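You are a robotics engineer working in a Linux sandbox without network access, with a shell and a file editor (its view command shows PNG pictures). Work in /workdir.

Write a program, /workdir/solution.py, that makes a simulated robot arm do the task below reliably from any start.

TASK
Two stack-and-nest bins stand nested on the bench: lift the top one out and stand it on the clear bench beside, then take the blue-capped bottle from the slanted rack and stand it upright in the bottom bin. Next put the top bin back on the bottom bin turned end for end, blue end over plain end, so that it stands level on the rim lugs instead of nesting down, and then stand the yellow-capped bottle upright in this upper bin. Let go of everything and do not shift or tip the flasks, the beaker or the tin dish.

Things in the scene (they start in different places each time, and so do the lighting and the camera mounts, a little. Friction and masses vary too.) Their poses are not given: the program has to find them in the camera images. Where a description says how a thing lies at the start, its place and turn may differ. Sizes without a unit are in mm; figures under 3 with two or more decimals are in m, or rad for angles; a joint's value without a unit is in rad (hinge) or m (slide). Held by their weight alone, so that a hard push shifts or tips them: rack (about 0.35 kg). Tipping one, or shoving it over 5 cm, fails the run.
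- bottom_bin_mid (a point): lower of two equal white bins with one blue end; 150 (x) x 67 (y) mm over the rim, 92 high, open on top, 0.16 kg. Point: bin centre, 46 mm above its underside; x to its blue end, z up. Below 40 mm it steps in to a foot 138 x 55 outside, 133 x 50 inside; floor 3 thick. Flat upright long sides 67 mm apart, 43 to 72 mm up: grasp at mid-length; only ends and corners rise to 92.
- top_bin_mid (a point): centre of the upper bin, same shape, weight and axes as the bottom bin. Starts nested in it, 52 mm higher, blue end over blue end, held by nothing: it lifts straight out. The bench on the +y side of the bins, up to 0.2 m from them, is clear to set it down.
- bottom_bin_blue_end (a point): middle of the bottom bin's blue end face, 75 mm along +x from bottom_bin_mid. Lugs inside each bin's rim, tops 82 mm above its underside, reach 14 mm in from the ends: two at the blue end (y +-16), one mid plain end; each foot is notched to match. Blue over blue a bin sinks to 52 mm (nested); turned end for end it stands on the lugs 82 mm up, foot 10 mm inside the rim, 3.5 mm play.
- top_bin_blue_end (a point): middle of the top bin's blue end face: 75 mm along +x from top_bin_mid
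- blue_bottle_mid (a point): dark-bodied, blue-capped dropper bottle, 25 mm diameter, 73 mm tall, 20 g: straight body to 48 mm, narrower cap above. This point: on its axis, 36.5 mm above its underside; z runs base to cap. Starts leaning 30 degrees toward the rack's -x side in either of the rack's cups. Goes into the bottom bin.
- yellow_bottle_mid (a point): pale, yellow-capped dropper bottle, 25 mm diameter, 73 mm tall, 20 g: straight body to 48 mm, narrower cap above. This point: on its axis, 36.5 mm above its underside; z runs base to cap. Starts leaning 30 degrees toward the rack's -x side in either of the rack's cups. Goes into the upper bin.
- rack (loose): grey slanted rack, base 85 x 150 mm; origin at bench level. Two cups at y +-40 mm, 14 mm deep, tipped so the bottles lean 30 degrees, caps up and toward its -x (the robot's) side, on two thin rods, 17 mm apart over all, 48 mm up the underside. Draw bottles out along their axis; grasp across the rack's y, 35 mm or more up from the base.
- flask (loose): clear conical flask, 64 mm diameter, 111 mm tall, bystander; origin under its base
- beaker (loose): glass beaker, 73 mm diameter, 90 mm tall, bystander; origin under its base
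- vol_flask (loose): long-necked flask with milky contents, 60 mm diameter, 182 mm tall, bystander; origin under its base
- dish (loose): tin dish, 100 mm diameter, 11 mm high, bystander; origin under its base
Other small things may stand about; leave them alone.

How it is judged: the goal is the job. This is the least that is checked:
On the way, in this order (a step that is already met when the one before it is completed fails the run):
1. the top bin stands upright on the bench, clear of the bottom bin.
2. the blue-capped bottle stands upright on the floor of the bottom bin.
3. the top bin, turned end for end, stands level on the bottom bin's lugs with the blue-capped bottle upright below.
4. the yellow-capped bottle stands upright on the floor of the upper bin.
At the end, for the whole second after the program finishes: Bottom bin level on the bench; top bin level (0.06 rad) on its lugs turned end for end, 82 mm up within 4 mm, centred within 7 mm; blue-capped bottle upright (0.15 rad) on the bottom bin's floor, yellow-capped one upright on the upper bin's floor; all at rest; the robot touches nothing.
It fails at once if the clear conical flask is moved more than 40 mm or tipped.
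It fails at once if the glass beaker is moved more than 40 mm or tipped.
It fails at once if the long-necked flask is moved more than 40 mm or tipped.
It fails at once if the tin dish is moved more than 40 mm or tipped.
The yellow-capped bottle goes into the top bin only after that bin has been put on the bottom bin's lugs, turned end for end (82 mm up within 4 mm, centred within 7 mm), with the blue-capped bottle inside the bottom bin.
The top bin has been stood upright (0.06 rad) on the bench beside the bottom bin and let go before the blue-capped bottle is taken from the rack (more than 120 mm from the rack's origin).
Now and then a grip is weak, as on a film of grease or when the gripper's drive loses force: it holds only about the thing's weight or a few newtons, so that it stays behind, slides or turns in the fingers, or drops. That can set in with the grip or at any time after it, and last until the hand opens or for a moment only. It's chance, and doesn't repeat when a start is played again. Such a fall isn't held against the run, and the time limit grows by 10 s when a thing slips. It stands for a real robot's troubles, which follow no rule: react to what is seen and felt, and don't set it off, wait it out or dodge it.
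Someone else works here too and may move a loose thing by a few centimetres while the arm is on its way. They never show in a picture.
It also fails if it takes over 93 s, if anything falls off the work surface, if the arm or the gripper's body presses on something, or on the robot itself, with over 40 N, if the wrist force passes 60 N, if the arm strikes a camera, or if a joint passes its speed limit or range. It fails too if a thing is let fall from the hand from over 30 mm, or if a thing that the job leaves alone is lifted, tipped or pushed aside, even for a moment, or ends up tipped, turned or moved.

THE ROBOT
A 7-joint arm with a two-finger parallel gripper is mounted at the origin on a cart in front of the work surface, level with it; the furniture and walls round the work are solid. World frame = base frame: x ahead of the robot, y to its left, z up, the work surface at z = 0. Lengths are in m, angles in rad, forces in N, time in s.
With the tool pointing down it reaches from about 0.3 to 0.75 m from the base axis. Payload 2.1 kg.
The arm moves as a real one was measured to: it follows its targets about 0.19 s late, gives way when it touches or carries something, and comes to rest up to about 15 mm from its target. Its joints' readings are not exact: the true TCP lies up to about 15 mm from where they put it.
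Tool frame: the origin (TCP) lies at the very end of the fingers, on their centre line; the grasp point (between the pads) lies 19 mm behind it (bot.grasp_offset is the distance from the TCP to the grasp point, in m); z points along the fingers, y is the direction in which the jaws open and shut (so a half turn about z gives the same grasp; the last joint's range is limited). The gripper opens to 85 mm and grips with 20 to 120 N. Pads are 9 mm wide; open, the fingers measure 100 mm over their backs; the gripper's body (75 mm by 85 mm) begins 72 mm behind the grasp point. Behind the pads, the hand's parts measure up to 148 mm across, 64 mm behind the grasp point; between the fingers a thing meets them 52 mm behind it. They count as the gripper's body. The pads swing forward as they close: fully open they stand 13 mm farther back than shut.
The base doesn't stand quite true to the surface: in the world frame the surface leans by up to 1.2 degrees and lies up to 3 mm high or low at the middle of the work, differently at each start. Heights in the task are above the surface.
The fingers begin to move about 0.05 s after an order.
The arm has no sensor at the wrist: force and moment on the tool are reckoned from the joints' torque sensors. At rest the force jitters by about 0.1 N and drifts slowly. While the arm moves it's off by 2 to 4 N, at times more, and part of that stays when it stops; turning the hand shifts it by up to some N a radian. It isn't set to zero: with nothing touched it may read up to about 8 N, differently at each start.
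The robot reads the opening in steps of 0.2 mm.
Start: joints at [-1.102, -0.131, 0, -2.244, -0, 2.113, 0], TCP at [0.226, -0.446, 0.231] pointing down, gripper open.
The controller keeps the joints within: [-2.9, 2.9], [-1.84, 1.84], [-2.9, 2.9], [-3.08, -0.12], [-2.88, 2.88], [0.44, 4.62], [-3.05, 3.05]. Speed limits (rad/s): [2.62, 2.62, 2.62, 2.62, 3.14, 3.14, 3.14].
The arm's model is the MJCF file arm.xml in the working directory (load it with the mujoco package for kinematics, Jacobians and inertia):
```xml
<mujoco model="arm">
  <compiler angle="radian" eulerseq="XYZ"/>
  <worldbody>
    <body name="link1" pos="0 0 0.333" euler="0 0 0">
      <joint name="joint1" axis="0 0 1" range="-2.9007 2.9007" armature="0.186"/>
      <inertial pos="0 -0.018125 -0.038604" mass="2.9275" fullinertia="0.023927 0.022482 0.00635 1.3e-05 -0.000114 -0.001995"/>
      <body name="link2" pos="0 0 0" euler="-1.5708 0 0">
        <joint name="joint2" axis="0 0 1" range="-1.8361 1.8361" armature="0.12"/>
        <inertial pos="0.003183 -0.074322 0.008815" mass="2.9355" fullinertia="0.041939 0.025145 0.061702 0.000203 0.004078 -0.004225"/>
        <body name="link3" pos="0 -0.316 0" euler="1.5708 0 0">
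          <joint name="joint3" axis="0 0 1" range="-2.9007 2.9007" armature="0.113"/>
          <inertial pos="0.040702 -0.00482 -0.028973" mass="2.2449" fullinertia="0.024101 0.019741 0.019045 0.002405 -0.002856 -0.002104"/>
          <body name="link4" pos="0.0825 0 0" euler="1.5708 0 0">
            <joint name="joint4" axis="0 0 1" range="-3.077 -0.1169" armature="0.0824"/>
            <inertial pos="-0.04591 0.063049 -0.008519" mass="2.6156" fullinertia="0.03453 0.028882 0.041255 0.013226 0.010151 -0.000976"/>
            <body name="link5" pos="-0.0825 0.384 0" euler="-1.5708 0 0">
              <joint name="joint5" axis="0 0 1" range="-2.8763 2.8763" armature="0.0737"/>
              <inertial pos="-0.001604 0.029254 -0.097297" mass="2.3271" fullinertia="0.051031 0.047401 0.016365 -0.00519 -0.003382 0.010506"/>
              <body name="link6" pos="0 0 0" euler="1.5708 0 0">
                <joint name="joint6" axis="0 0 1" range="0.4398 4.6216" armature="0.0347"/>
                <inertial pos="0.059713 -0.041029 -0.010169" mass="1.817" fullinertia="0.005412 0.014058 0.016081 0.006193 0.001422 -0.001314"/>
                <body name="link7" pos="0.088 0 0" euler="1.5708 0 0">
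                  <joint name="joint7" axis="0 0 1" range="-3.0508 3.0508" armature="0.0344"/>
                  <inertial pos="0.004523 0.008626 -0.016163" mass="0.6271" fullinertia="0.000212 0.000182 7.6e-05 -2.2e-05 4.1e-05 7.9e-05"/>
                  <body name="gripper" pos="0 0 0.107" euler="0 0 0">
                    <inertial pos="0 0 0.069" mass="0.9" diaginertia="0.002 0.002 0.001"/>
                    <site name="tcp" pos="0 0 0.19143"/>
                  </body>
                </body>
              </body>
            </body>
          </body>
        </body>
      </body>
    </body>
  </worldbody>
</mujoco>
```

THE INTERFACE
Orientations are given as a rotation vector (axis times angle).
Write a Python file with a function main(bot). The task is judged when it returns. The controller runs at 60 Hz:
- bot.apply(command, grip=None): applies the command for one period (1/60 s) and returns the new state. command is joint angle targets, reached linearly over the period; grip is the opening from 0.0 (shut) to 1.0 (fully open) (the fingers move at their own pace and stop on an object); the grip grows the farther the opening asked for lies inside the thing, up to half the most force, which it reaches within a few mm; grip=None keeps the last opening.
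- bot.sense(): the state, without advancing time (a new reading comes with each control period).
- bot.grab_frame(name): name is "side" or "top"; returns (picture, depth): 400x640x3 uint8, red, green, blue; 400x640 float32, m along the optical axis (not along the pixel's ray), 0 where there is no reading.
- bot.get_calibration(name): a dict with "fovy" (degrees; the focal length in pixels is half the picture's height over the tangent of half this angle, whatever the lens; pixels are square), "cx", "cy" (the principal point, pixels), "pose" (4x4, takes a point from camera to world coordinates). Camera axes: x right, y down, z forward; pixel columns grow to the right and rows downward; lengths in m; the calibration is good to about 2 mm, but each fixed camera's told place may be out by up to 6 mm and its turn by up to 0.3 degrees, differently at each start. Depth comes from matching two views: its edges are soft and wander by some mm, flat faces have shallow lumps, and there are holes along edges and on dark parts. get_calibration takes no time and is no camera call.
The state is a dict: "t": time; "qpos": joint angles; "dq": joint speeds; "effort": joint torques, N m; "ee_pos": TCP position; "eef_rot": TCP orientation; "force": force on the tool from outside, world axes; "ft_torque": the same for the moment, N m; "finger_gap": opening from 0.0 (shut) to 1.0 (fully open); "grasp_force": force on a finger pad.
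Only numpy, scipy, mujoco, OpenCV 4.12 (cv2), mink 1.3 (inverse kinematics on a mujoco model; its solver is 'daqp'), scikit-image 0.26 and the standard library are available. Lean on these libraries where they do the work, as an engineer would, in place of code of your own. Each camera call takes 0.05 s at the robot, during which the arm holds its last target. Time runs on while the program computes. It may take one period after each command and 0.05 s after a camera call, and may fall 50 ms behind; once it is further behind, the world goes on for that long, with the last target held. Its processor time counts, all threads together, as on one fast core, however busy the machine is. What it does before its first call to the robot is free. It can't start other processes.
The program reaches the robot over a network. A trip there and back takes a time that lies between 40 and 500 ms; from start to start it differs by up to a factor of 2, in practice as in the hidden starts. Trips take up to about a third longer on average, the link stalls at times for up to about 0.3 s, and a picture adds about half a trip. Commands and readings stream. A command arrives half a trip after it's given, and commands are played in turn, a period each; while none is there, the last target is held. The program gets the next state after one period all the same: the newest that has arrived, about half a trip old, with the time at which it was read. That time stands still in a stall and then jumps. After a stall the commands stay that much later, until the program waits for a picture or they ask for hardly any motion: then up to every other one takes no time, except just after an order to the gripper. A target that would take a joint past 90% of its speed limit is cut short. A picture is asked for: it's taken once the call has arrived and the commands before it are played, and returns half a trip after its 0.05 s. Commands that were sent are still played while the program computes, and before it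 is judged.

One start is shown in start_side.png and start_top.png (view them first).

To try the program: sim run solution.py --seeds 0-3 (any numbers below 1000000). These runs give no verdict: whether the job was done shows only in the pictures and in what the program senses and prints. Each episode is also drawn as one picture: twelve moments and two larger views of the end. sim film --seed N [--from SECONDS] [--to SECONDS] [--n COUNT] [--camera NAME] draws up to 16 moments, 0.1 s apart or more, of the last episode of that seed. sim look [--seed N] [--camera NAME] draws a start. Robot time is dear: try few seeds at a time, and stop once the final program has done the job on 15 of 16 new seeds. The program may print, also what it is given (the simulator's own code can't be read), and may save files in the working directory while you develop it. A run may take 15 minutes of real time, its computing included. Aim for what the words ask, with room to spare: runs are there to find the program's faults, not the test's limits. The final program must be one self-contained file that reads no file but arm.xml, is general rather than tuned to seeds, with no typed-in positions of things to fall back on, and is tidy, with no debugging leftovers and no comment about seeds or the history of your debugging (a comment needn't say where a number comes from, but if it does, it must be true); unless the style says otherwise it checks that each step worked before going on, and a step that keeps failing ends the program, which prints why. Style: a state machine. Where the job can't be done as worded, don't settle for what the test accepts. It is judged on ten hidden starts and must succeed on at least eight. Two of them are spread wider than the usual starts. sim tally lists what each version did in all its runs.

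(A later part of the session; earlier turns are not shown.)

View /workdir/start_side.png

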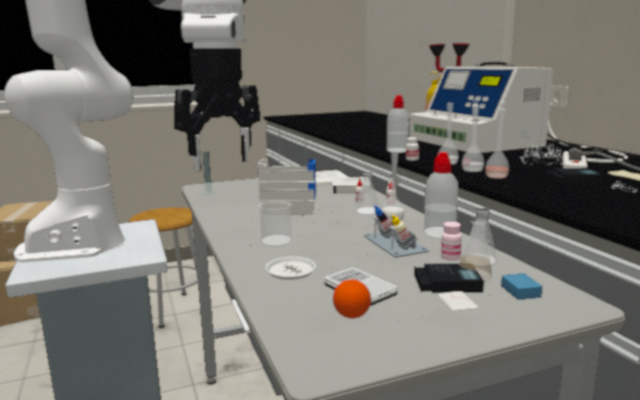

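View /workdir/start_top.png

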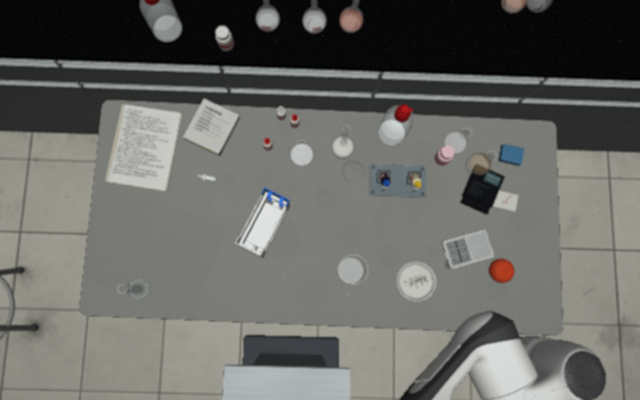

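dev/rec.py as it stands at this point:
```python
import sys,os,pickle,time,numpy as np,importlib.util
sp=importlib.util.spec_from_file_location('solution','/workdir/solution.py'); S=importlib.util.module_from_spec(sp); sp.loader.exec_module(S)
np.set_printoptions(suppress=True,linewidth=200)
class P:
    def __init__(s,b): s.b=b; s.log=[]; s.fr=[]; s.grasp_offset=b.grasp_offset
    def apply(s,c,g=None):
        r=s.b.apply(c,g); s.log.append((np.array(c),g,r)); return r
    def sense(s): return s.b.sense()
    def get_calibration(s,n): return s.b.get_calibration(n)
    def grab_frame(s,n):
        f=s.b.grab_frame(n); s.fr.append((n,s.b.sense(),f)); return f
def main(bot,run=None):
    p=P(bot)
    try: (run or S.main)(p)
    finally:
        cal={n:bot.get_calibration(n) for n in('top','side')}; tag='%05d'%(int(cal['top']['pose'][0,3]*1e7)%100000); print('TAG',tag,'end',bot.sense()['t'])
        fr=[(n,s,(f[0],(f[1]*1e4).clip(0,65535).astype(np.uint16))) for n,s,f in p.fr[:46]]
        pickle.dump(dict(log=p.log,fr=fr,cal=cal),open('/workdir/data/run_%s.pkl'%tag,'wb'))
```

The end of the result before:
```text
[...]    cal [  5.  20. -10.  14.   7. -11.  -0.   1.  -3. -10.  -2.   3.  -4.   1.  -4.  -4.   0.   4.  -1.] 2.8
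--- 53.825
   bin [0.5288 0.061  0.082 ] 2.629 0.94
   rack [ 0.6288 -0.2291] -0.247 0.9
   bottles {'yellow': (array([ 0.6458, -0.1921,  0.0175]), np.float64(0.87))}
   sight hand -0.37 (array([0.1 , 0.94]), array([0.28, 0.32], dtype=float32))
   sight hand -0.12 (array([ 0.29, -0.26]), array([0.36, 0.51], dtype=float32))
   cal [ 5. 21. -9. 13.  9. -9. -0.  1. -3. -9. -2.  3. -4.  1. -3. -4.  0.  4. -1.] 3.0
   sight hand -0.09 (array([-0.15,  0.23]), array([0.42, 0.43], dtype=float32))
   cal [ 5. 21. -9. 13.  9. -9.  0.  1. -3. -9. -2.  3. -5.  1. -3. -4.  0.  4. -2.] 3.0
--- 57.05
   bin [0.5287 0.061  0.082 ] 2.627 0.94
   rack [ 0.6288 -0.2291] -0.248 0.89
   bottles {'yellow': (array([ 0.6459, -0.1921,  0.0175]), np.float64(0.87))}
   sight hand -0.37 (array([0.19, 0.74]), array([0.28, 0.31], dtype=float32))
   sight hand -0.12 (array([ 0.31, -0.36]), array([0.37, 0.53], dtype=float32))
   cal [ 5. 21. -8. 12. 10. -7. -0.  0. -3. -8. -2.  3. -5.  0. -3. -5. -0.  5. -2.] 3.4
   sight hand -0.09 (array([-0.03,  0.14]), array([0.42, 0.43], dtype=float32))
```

```bash
cd /workdir; time sim run dev/rec.py --seeds 1-3 > out.txt; sed -e 's/array//g; s/, dtype=float32//g; s/np.float64//g' out.txt
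```

```text
seed 1: ran (83.54 s, 1.58 s of it while the program computed)
  peaks (forces smoothed over 0.04 s; joint_speed as a share of its limit): {'wrist_N': 6.46, 'joint_speed': 0.79}
  printed:
       bin [0.5084 0.1331 0.052 ] 0.482 0.95
       rack [ 0.5741 -0.2682] 0.077 0.87
       bottles {'blue': (([ 0.5785, -0.2278,  0.0175]), (0.87)), 'yellow': (([ 0.5846, -0.3076,  0.0175]), (0.87))}
       sight [0.57046707 0.16557811 0.122     ] (([4.  , 2.11]), ([0.39, 0.31]))
       sight [ 0.54855984 -0.23008386  0.06946152] (([5.5 , 1.82]), ([0.49, 0.6 ]))
       sight [ 0.55468231 -0.30984924  0.06946152] (([5.23, 1.42]), ([0.45, 0.56]))
       cal [ 0.  0.  0.  0.  0.  0.  0.  0. -2.  1.  3.  2. -1. -2. -1. -1.  3. -2.  1.] 0.8
      0.2 s  SURVEY
       settle 16 [ 1.  -0.5  0.5]
       bin [0.5083 0.1331 0.052 ] 0.479 0.95
       rack [ 0.5741 -0.2682] 0.076 0.87
       bottles {'blue': (([ 0.5785, -0.2278,  0.0175]), (0.87)), 'yellow': (([ 0.5846, -0.3076,  0.0175]), (0.87))}
       sight hand -0.37 (([-2.29,  0.38]), ([0.29, 0.35]))
       sight hand -0.12 (([-0.72,  0.68]), ([0.26, 0.29]))
       cal [ 0.  0.  1. -3. -1.  1. -0.  1. -3.  1.  3.  3. -1. -1. -1. -1.  3. -2.  1.] 0.8
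       sight hand -0.09 (([-2.68, -0.68]), ([0.34, 0.27]))
       cal [ 8. 10. -2. -9. 10.  0.  0.  0. -3.  1.  2.  4. -0. -2. -1. -1.  2. -2.  0.] 0.7
      8.8 s  GRASP_BIN
       settle 9 [-0.1  1.3  0.4]
       sight hand -0.37 (([ 0.02, -1.77]), ([0.28, 0.29]))
       sight hand -0.12 (([ 0.29, -1.57]), ([0.29, 0.42]))
       cal [ 6.  7. -4. -5. 15. -2.  0.  2. -2.  1.  2.  5. -2. -2. -2. -3.  1. -2.  0.] 0.9
       off [0.17 0.04]
       settle 18 [ 0.2 -0.1 -1.9]
       settle 31 [ 0.  -0.2 -1.3]
       grip 64.7 67.3
     20.5 s  PARK_BIN
       park [-0.02  0.14 -0.  ] 0.048 0.066
       settle 27 [-2.4  0.9 -3.2]
       down [-1.2  1.1  0.5]
     26.9 s  SURVEY
       settle 9 [-0.3  0.1 -1.6]
       bin [0.5082 0.1329 0.    ] 0.481 0.97
       bin [0.4877 0.2683 0.    ] -2.659 0.93
       rack [ 0.5741 -0.2683] 0.077 0.87
       bottles {'blue': (([ 0.5785, -0.2278,  0.0175]), (0.87)), 'yellow': (([ 0.5846, -0.3076,  0.0175]), (0.87))}
       carry [ 3.9 -2.8 -4.4]
       sight hand -0.37 (([0.07, 0.23]), ([0.28, 0.36]))
       sight hand -0.12 (([0.04, 0.17]), ([0.25, 0.29]))
       cal [ 6.  8. -4. -6. 10. -5. -0.  3. -2.  2.  1.  3. -3. -3. -1. -3.  1. -2.  0.] 1.4
       sight hand -0.09 (([-0.47, -0.23]), ([0.36, 0.27]))
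       cal [10.  9. -9. -7.  9. -3.  0.  3. -4.  3. -0.  3. -3. -3. -1. -3.  0. -2.  2.] 0.9
     33.4 s  GRASP_BOTTLE
       settle 18 [-1.5  0.3 -1. ]
       off [ 0.33 -0.1 ]
       settle 63 [-0.1  1.4 -1.4]
       grip 21.4 58.9
       settle 11 [ 1.3 -3.8 -0.3]
       off [-1.07 -0.74]
     42.1 s  STOW_BOTTLE
       settle 12 [ 0.5 -2.  -2.1]
       off [0.11 0.27]
       off [-0.08 -0.54]
       settle 27 [ 0.3 -2.1 -1.1]
       down [ 1.   0.6 -3.9]
     48.8 s  SURVEY
       settle 9 [1.6 0.8 2.2]
       bin [0.5082 0.1329 0.    ] 0.481 0.97
       bin [0.4877 0.2683 0.    ] -2.658 0.93
       rack [ 0.5754 -0.27  ] 0.068 0.8
       bottles {'blue': (([0.5056, 0.1345, 0.003 ]), (1.0)), 'yellow': (([ 0.5856, -0.3094,  0.0175]), (0.87))}
       sight hand -0.37 (([-0.6 , -0.09]), ([0.25, 0.26]))
       sight hand -0.12 None
       cal [ 8.  8. -6. -7. 12. -5. -1.  4. -4.  3. -0.  2. -3. -3. -1. -3.  1. -2.  2.] 0.9
     50.8 s  GRASP_BIN
       settle 9 [-0.1 -2.5 -1.5]
       sight hand -0.37 (([ 0.21, -0.08]), ([0.32, 0.31]))
       sight hand -0.12 (([-0.31, -0.39]), ([0.36, 0.45]))
       cal [ 7.  8. -5. -7. 13. -5. -2.  4. -3.  3. -0.  2. -3. -3. -1. -3.  0. -2.  2.] 1.0
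       off [0.15 0.36]
       settle 27 [ 0.9 -1.3 -1.3]
       settle 33 [ 0.1 -1.2 -1.4]
       grip 64.7 67.1
     57.7 s  STACK_BIN
       settle 17 [-0.9  0.  -3.8]
       off [0.1  0.45]
       off [-0.04  0.49]
       settle 63 [-0.7 -0.1 -1.4]
       seat [-0.5 -0.   1.2]
     63.1 s  SURVEY
       settle 15 [1.7 1.5 0.2]
       bin [0.5081 0.1348 0.082 ] -2.659 0.91
       rack [ 0.5754 -0.27  ] 0.069 0.79
       bottles {'yellow': (([ 0.5856, -0.3094,  0.0175]), (0.87))}
       sight hand -0.37 (([0.37, 0.08]), ([0.39, 0.29]))
       sight hand -0.12 (([ 0.13, -0.77]), ([0.37, 0.51]))
       cal [ 6.  7. -3. -7. 14. -5. -2.  4. -3.  3. -0.  2. -4. -3. -1. -4.  0. -2.  3.] 1.0
       sight hand -0.09 (([-0.27, -0.5 ]), ([0.63, 0.31]))
       cal [ 5.  7. -2. -7. 15. -7. -3.  4. -4.  3. -1.  1. -3. -2. -1. -4.  0. -3.  4.] 1.0
       off [0.13 0.18]
     66.5 s  GRASP_BOTTLE
       settle 21 [ 0.5  2.7 -1.9]
       off [-0.06 -0.54]
       settle 63 [ 0.   1.4 -0.4]
       grip 21.6 58.9
       settle 13 [ 3.7  0.8 -1.8]
       off [-0.34 -1.67]
     73.0 s  STOW_BOTTLE
       settle 12 [ 0.6 -2.5 -1. ]
       off [0.13 0.18]
       off [ 0.45 -1.44]
       settle 27 [ 0.5 -2.6 -1.1]
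       down [ 0.9  0.3 -5.3]
     79.9 s  SURVEY
       settle 25 [ 0.2  0.4 -0.1]
       bin [0.5082 0.1345 0.082 ] -2.663 0.89
       bottles {'yellow': (([0.5078, 0.1353, 0.085 ]), (1.0))}
       sight hand -0.37 (([-0.13, -0.47]), ([0.25, 0.26]))
       sight hand -0.12 None
       cal [ 5.  7. -1. -7. 14. -7. -2.  4. -4.  3. -1.  2. -3. -2. -1. -4.  0. -3.  4.] 1.2
       off [0.12 0.18]
    Done: both bottles stand in the restacked bins.
    TAG 12095 end 82.0667
seed 2: stopped at 93.01 s: out of time (93.01 s, 1.47 s of it while the program computed)
  peaks (forces smoothed over 0.04 s; joint_speed as a share of its limit): {'wrist_N': 26.97, 'joint_speed': 0.74}
  printed:
       bin [0.5092 0.0649 0.052 ] -0.405 0.95
       bin [ 0.423  -0.2694  0.    ] -0.14 0.29
       rack [ 0.531  -0.2653] -0.356 0.92
       bottles {'blue': (([ 0.5241, -0.3054,  0.0175]), (0.87)), 'yellow': (([ 0.552 , -0.2304,  0.0175]), (0.87))}
       sight [0.57352488 0.03733096 0.122     ] (([-1.97,  1.37]), ([0.34, 0.42]))
       sight [ 0.49601513 -0.29491805  0.06946152] (([-1.92,  1.93]), ([0.46, 0.54]))
       sight [ 0.52388045 -0.2199279   0.06946152] (([-1.75,  0.92]), ([0.51, 0.58]))
       cal [ 0.  0.  0.  0.  0.  0.  0.  0.  1.  1. -1. -0. -1.  1. -1.  0.  1.  2.  0.] 0.9
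      0.2 s  SURVEY
       settle 9 [ 1.3 -0.1  0.5]
       bin [0.509 0.065 0.052] -0.406 0.96
       rack [ 0.5311 -0.2653] -0.356 0.92
       bottles {'blue': (([ 0.5242, -0.3054,  0.0175]), (0.87)), 'yellow': (([ 0.5521, -0.2304,  0.0175]), (0.87))}
       sight hand -0.37 (([0.83, 0.71]), ([0.29, 0.31]))
       sight hand -0.12 (([ 0.06, -0.97]), ([0.29, 0.38]))
       cal [-1.  1.  1.  2.  0.  1. -0.  0.  1.  1. -1. -0. -1.  1. -1.  0.  1.  2.  0.] 0.9
       sight hand -0.09 (([-2.93, -0.96]), ([0.32, 0.29]))
       cal [ 5.  8. -4. -1. 10.  5.  0. -0.  1.  2. -1.  1. -0.  1. -1.  1.  0.  2.  1.] 0.9
     10.7 s  GRASP_BIN
       settle 9 [-1.8 -1.9 -0.5]
       sight hand -0.37 (([ 0.78, -2.39]), ([0.32, 0.32]))
       sight hand -0.12 (([-0.57, -1.08]), ([0.29, 0.5 ]))
       cal [ 5. 10. -6. -2. 12. -0. -0.  0.  3.  5. -1.  2. -4. -0. -1. -2. -3.  2.  3.] 1.8
       off [0.35 0.04]
       settle 27 [ 0.8 -1.7 -1.2]
       settle 33 [ 0.  -1.5 -1.1]
       grip 64.5 67.1
     24.3 s  PARK_BIN
       park [ 0.    0.17 -0.  ] 0.037 0.089
       settle 27 [-0.5 -3.3 -3.9]
       down [-1.5  1.7  1.4]
     30.6 s  SURVEY
       settle 10 [ 1.6  0.6 -0.7]
       bin [0.509  0.0649 0.    ] -0.406 0.96
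       bin [0.5013 0.2349 0.    ] 2.729 0.92
       rack [ 0.5311 -0.2652] -0.355 0.92
       bottles {'blue': (([ 0.5242, -0.3053,  0.0175]), (0.87)), 'yellow': (([ 0.552 , -0.2303,  0.0175]), (0.87))}
       carry [ 8.5 -1.4 -1.3]
       sight hand -0.37 (([-0.12,  0.25]), ([0.28, 0.34]))
       sight hand -0.12 (([0.05, 0.4 ]), ([0.29, 0.38]))
       cal [ 5. 13. -3. -3. 14. -4.  0. -1.  3.  5. -1.  2. -4. -0. -1. -2. -3.  2.  2.] 3.0
       sight hand -0.09 (([ 0.39, -0.4 ]), ([0.34, 0.3 ]))
       cal [ 2. 13.  1. -4. 16. -3.  1. -1.  4.  4. -0.  2. -3. -0. -3. -4. -3.  1.  2.] 3.7
     40.9 s  GRASP_BOTTLE
       settle 21 [-1.7 -0.6 -1.4]
       off [-0.18  0.24]
       settle 63 [ 0.4  1.3 -0.1]
       grip 21.2 58.8
       settle 12 [ 0.7 -3.7 -0.5]
       off [-1.73 -2.1 ]
     49.4 s  STOW_BOTTLE
       settle 22 [ 1.1 -2.  -1.2]
       off [0.11 0.33]
       off [-0.26 -1.62]
       settle 27 [ 0.3 -1.8 -1.1]
       down [-0.2 -0.5 -7.6]
     56.0 s  SURVEY
       settle 17 [1.4 1.  1.3]
       bin [0.509  0.0649 0.    ] -0.406 0.95
       bin [0.501 0.235 0.   ] 2.732 0.92
       rack [ 0.5347 -0.2715] -0.18 0.86
       bottles {'blue': (([0.5069, 0.0625, 0.003 ]), (1.0)), 'yellow': (([ 0.5492, -0.2335,  0.0175]), (0.87))}
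       sight hand -0.37 (([0.83, 0.32]), ([0.32, 0.28]))
       sight hand -0.12 None
       cal [ 2. 12. -0. -5. 13. -2.  2. -3.  4.  5. -1.  4. -3. -0. -3. -4. -4.  2.  2.] 3.0
     58.2 s  GRASP_BIN
       settle 9 [-1.2 -1.  -1.7]
       sight hand -0.37 (([-0.2, -0.3]), ([0.31, 0.31]))
       sight hand -0.12 (([ 0.03, -1.61]), ([0.3, 0.6]))
       cal [ 2. 11. -0. -6. 13. -3.  1. -3.  4.  6. -0.  4. -3. -0. -5. -5. -7.  2.  2.] 1.8
       off [0.09 0.34]
       settle 11 [ 0.3 -1.  -1.6]
       settle 33 [ 0.1 -1.1 -1.7]
       grip 64.7 68.2
     65.0 s  STACK_BIN
       settle 17 [-1.1 -2.3 -4.1]
       off [-0.05  0.43]
       off [0.37 0.31]
       settle 63 [-0.5 -1.1 -1.5]
       seat [-0.8  0.2 -0.1]
     70.6 s  SURVEY
       settle 9 [-0.7 -2.6 -1.3]
       bin [0.5102 0.0652 0.082 ] 2.737 0.93
       rack [ 0.5346 -0.2715] -0.18 0.85
       bottles {'yellow': (([ 0.5491, -0.2335,  0.0175]), (0.87))}
       sight hand -0.37 (([ 0.05, -0.13]), ([0.3 , 0.33]))
       sight hand -0.12 (([0.95, 0.86]), ([0.31, 0.36]))
       cal [ 1. 11.  1. -5. 16. -5.  0. -2.  3.  5. -2.  3. -3. -1. -6. -3. -7.  1.  3.] 2.3
       sight hand -0.09 (([0.04, 0.16]), ([0.41, 0.34]))
       cal [ 1. 11.  1. -5. 16. -5.  0. -2.  3.  5. -2.  3. -3. -1. -6. -3. -7.  2.  2.] 2.3
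       off [-0.22  0.55]
     82.7 s  GRASP_BOTTLE
       settle 21 [-1.6 -0.2 -1.6]
       off [ 0.04 -0.57]
       settle 63 [-0.4  0.7 -1.1]
       grip 21.2 58.8
       settle 9 [ 1.  -3.6 -0.1]
       off [-1.61 -1.85]
     91.1 s  STOW_BOTTLE
       settle 14 [ 0.  -0.8 -0.8]
       off [-0.07  0.29]
       off [-0.7  -1.07]
seed 3: ran (97.71 s, 1.47 s of it while the program computed)
  peaks (forces smoothed over 0.04 s; joint_speed as a share of its limit): {'wrist_N': 8.16, 'joint_speed': 0.7}
  printed:
       bin [0.5048 0.0622 0.052 ] 0.152 0.95
       rack [ 0.5751 -0.276 ] -0.075 0.89
       bottles {'blue': (([ 0.5855, -0.2367,  0.0175]), (0.87)), 'yellow': (([ 0.5795, -0.3165,  0.0175]), (0.87))}
       sight [0.57401745 0.07283278 0.122     ] (([0.59, 4.69]), ([0.5 , 0.38]))
       sight [ 0.55563021 -0.23443952  0.06946152] (([0.35, 5.01]), ([0.53, 0.66]))
       sight [ 0.54960888 -0.31421259  0.06946152] (([-0.25,  4.78]), ([0.48, 0.58]))
       cal [ 0.  0.  0.  0.  0.  0.  0. -0.  0.  3. -1.  1.  1.  0. -2. -1.  5. -1. -0.] 0.7
      0.2 s  SURVEY
       settle 9 [ 2.2 -2.1  1.4]
       bin [0.5048 0.0622 0.052 ] 0.149 0.95
       rack [ 0.5751 -0.276 ] -0.076 0.89
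       bottles {'blue': (([ 0.5856, -0.2367,  0.0175]), (0.87)), 'yellow': (([ 0.5795, -0.3165,  0.0175]), (0.87))}
       sight hand -0.37 (([2.94, 1.78]), ([0.29, 0.33]))
       sight hand -0.12 (([-0.51, -0.38]), ([0.27, 0.34]))
       cal [-3.  1. -2.  2.  1. -1. -0. -1. -0.  4.  0.  0.  2.  1. -2. -1.  5. -1.  0.] 0.6
       sight hand -0.09 (([-2.22, -0.58]), ([0.35, 0.28]))
       cal [ 3.  8. -5. -2.  9.  1. -0. -2. -0.  4. -0.  1.  2.  0. -2. -1.  5. -1. -0.] 0.5
      9.9 s  GRASP_BIN
       settle 9 [-1.5 -0.7 -0. ]
       sight hand -0.37 (([ 0.2 , -0.97]), ([0.28, 0.31]))
       sight hand -0.12 (([-0.71, -0.4 ]), ([0.3 , 0.59]))
       cal [ 3.  9. -4. -3. 12. -2. -0. -2.  1.  5. -0.  1. -1. -1. -3. -2.  3. -0.  1.] 1.1
       off [ 0.46 -0.04]
       settle 17 [ 0.5 -0.3 -1.8]
       settle 26 [-0.   0.1 -1.4]
       grip 64.5 67.1
     23.8 s  PARK_BIN
       park [ 0.    0.14 -0.  ] 0.04 0.071
       settle 27 [-1.2  0.2 -3.5]
       down [-0.7 -0.4  2.3]
     30.3 s  SURVEY
       settle 9 [ 2.1 -0.6  0.7]
       bin [0.5047 0.0622 0.    ] 0.149 0.96
       bin [0.4966 0.199  0.    ] -2.992 0.91
       rack [ 0.575 -0.276] -0.076 0.89
       bottles {'blue': (([ 0.5855, -0.2367,  0.0175]), (0.87)), 'yellow': (([ 0.5795, -0.3165,  0.0175]), (0.87))}
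       carry [ 9.2 -2.5 -2.3]
       sight hand -0.37 (([-0.01,  0.13]), ([0.28, 0.34]))
       sight hand -0.12 (([-0.  ,  0.23]), ([0.27, 0.33]))
       cal [ 4. 12. -4. -6.  8. -5.  3. -2.  2.  7.  0. -1.  0. -1. -3. -3.  2. -1.  1.] 1.9
       sight hand -0.09 (([ 0.33, -0.35]), ([0.35, 0.28]))
       cal [ 4. 12. -2. -6.  7. -4.  3. -2.  2.  7.  1. -1.  0. -1. -4. -3.  2. -1.  1.] 2.2
     40.3 s  GRASP_BOTTLE
       settle 21 [-2.3 -0.6 -1.8]
       off [ 0.29 -0.09]
       settle 63 [-0.4  0.7 -1.2]
       grip 21.1 58.9
       settle 9 [ 1.2 -3.4 -0.1]
       off [-1.36 -1.92]
     49.7 s  STOW_BOTTLE
       settle 9 [-0.4  0.8 -2.1]
       off [0.31 0.13]
       off [-0.24 -0.64]
       settle 10 [-0.3  0.4 -1.4]
       down [-0.3  0.2 -5.9]
     56.2 s  SURVEY
       settle 9 [ 1.  -1.6  2.1]
       bin [0.5047 0.0622 0.    ] 0.148 0.96
       bin [0.4965 0.199  0.    ] -2.991 0.91
       rack [ 0.575  -0.2772] -0.075 0.77
       bottles {'blue': (([0.5024, 0.0684, 0.003 ]), (1.0)), 'yellow': (([ 0.5795, -0.3177,  0.0175]), (0.87))}
       sight hand -0.37 (([-0.38,  0.74]), ([0.25, 0.26]))
       sight hand -0.12 (([ 0.04, -1.67]), ([1.36, 1.46]))
       cal [ 4. 10. -2. -6. 10. -4.  2. -1.  2.  7.  1. -2.  0. -1. -3. -4.  2. -1.  1.] 1.3
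     58.3 s  GRASP_BIN
       settle 9 [-1.4 -0.1 -1.6]
       sight hand -0.37 (([ 0.55, -0.25]), ([0.3 , 0.31]))
       sight hand -0.12 (([ 0.18, -0.99]), ([0.36, 0.65]))
       cal [ 2. 10. -0. -7. 12. -3. -0. -0.  3.  8.  1. -3.  0. -0. -4. -4.  1. -2.  1.] 1.2
       off [0.18 0.28]
       settle 11 [ 0.  -0.  -1.6]
       settle 33 [-0.5  0.1 -1.3]
       grip 64.5 68.5
     65.0 s  STACK_BIN
       settle 17 [-1.  -3.5 -4.3]
       off [0.13 0.51]
       off [0.04 0.37]
       settle 63 [-0.5 -1.3 -1.5]
       seat [-0.3  0.6  0.7]
     70.5 s  SURVEY
       settle 9 [1.6 0.8 1.2]
       bin [0.5051 0.0623 0.082 ] -2.992 0.93
       rack [ 0.575  -0.2772] -0.075 0.76
       bottles {'yellow': (([ 0.5795, -0.3177,  0.0175]), (0.87))}
       sight hand -0.37 (([ 0.29, -0.21]), ([0.33, 0.3 ]))
       sight hand -0.12 (([ 0.81, -0.13]), ([0.34, 0.48]))
       cal [ 1.  9.  1. -7. 13. -5. -0. -0.  2.  8. -0. -3. -0. -1. -4. -3.  1. -2.  3.] 1.4
       sight hand -0.09 (([-0.05, -0.28]), ([0.39, 0.3 ]))
       cal [ 1. 10.  2. -7. 14. -5. -0. -0.  1.  8. -1. -3. -0. -1. -4. -4.  1. -2.  3.] 1.3
       off [0.04 0.19]
     79.9 s  GRASP_BOTTLE
       settle 21 [-0.5  2.  -2.2]
       off [-0.13 -0.63]
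       settle 63 [-0.2  1.3 -1. ]
       grip 21.4 58.8
       settle 19 [ 0.8 -3.6 -0.2]
       off [-1.34 -2.46]
     87.0 s  STOW_BOTTLE
       settle 16 [-0.1 -0.2 -1.7]
       off [0.03 0.19]
       off [-0.19 -1.1 ]
       settle 27 [ 0.  -0.7 -1.3]
       down [ 0.   0.4 -5.4]
     94.1 s  SURVEY
       settle 15 [ 0.8 -1.9  2.4]
       bin [0.505  0.0623 0.082 ] -2.992 0.91
       bottles {'yellow': (([0.5047, 0.0626, 0.085 ]), (1.0))}
       sight hand -0.37 (([-0.09, -0.04]), ([0.25, 0.26]))
       sight hand -0.12 (([-0.06, -1.48]), ([1.05, 1.39]))
       cal [ 1. 10.  2. -7. 14. -6. -0. -0.  1.  8. -0. -3.  0. -1. -4. -3.  1. -2.  3.] 1.3
       off [0.05 0.22]
    Done: both bottles stand in the restacked bins.
    TAG 20397 end 96.225
seed 1 drawn, picture: /workdir/pics/film_11_1.png
seed 2 drawn, picture: /workdir/pics/film_11_2.png
seed 3 drawn, picture: /workdir/pics/film_11_3.png
3 run

real	1m56.729s
user	0m0.021s
sys	0m0.008s
```

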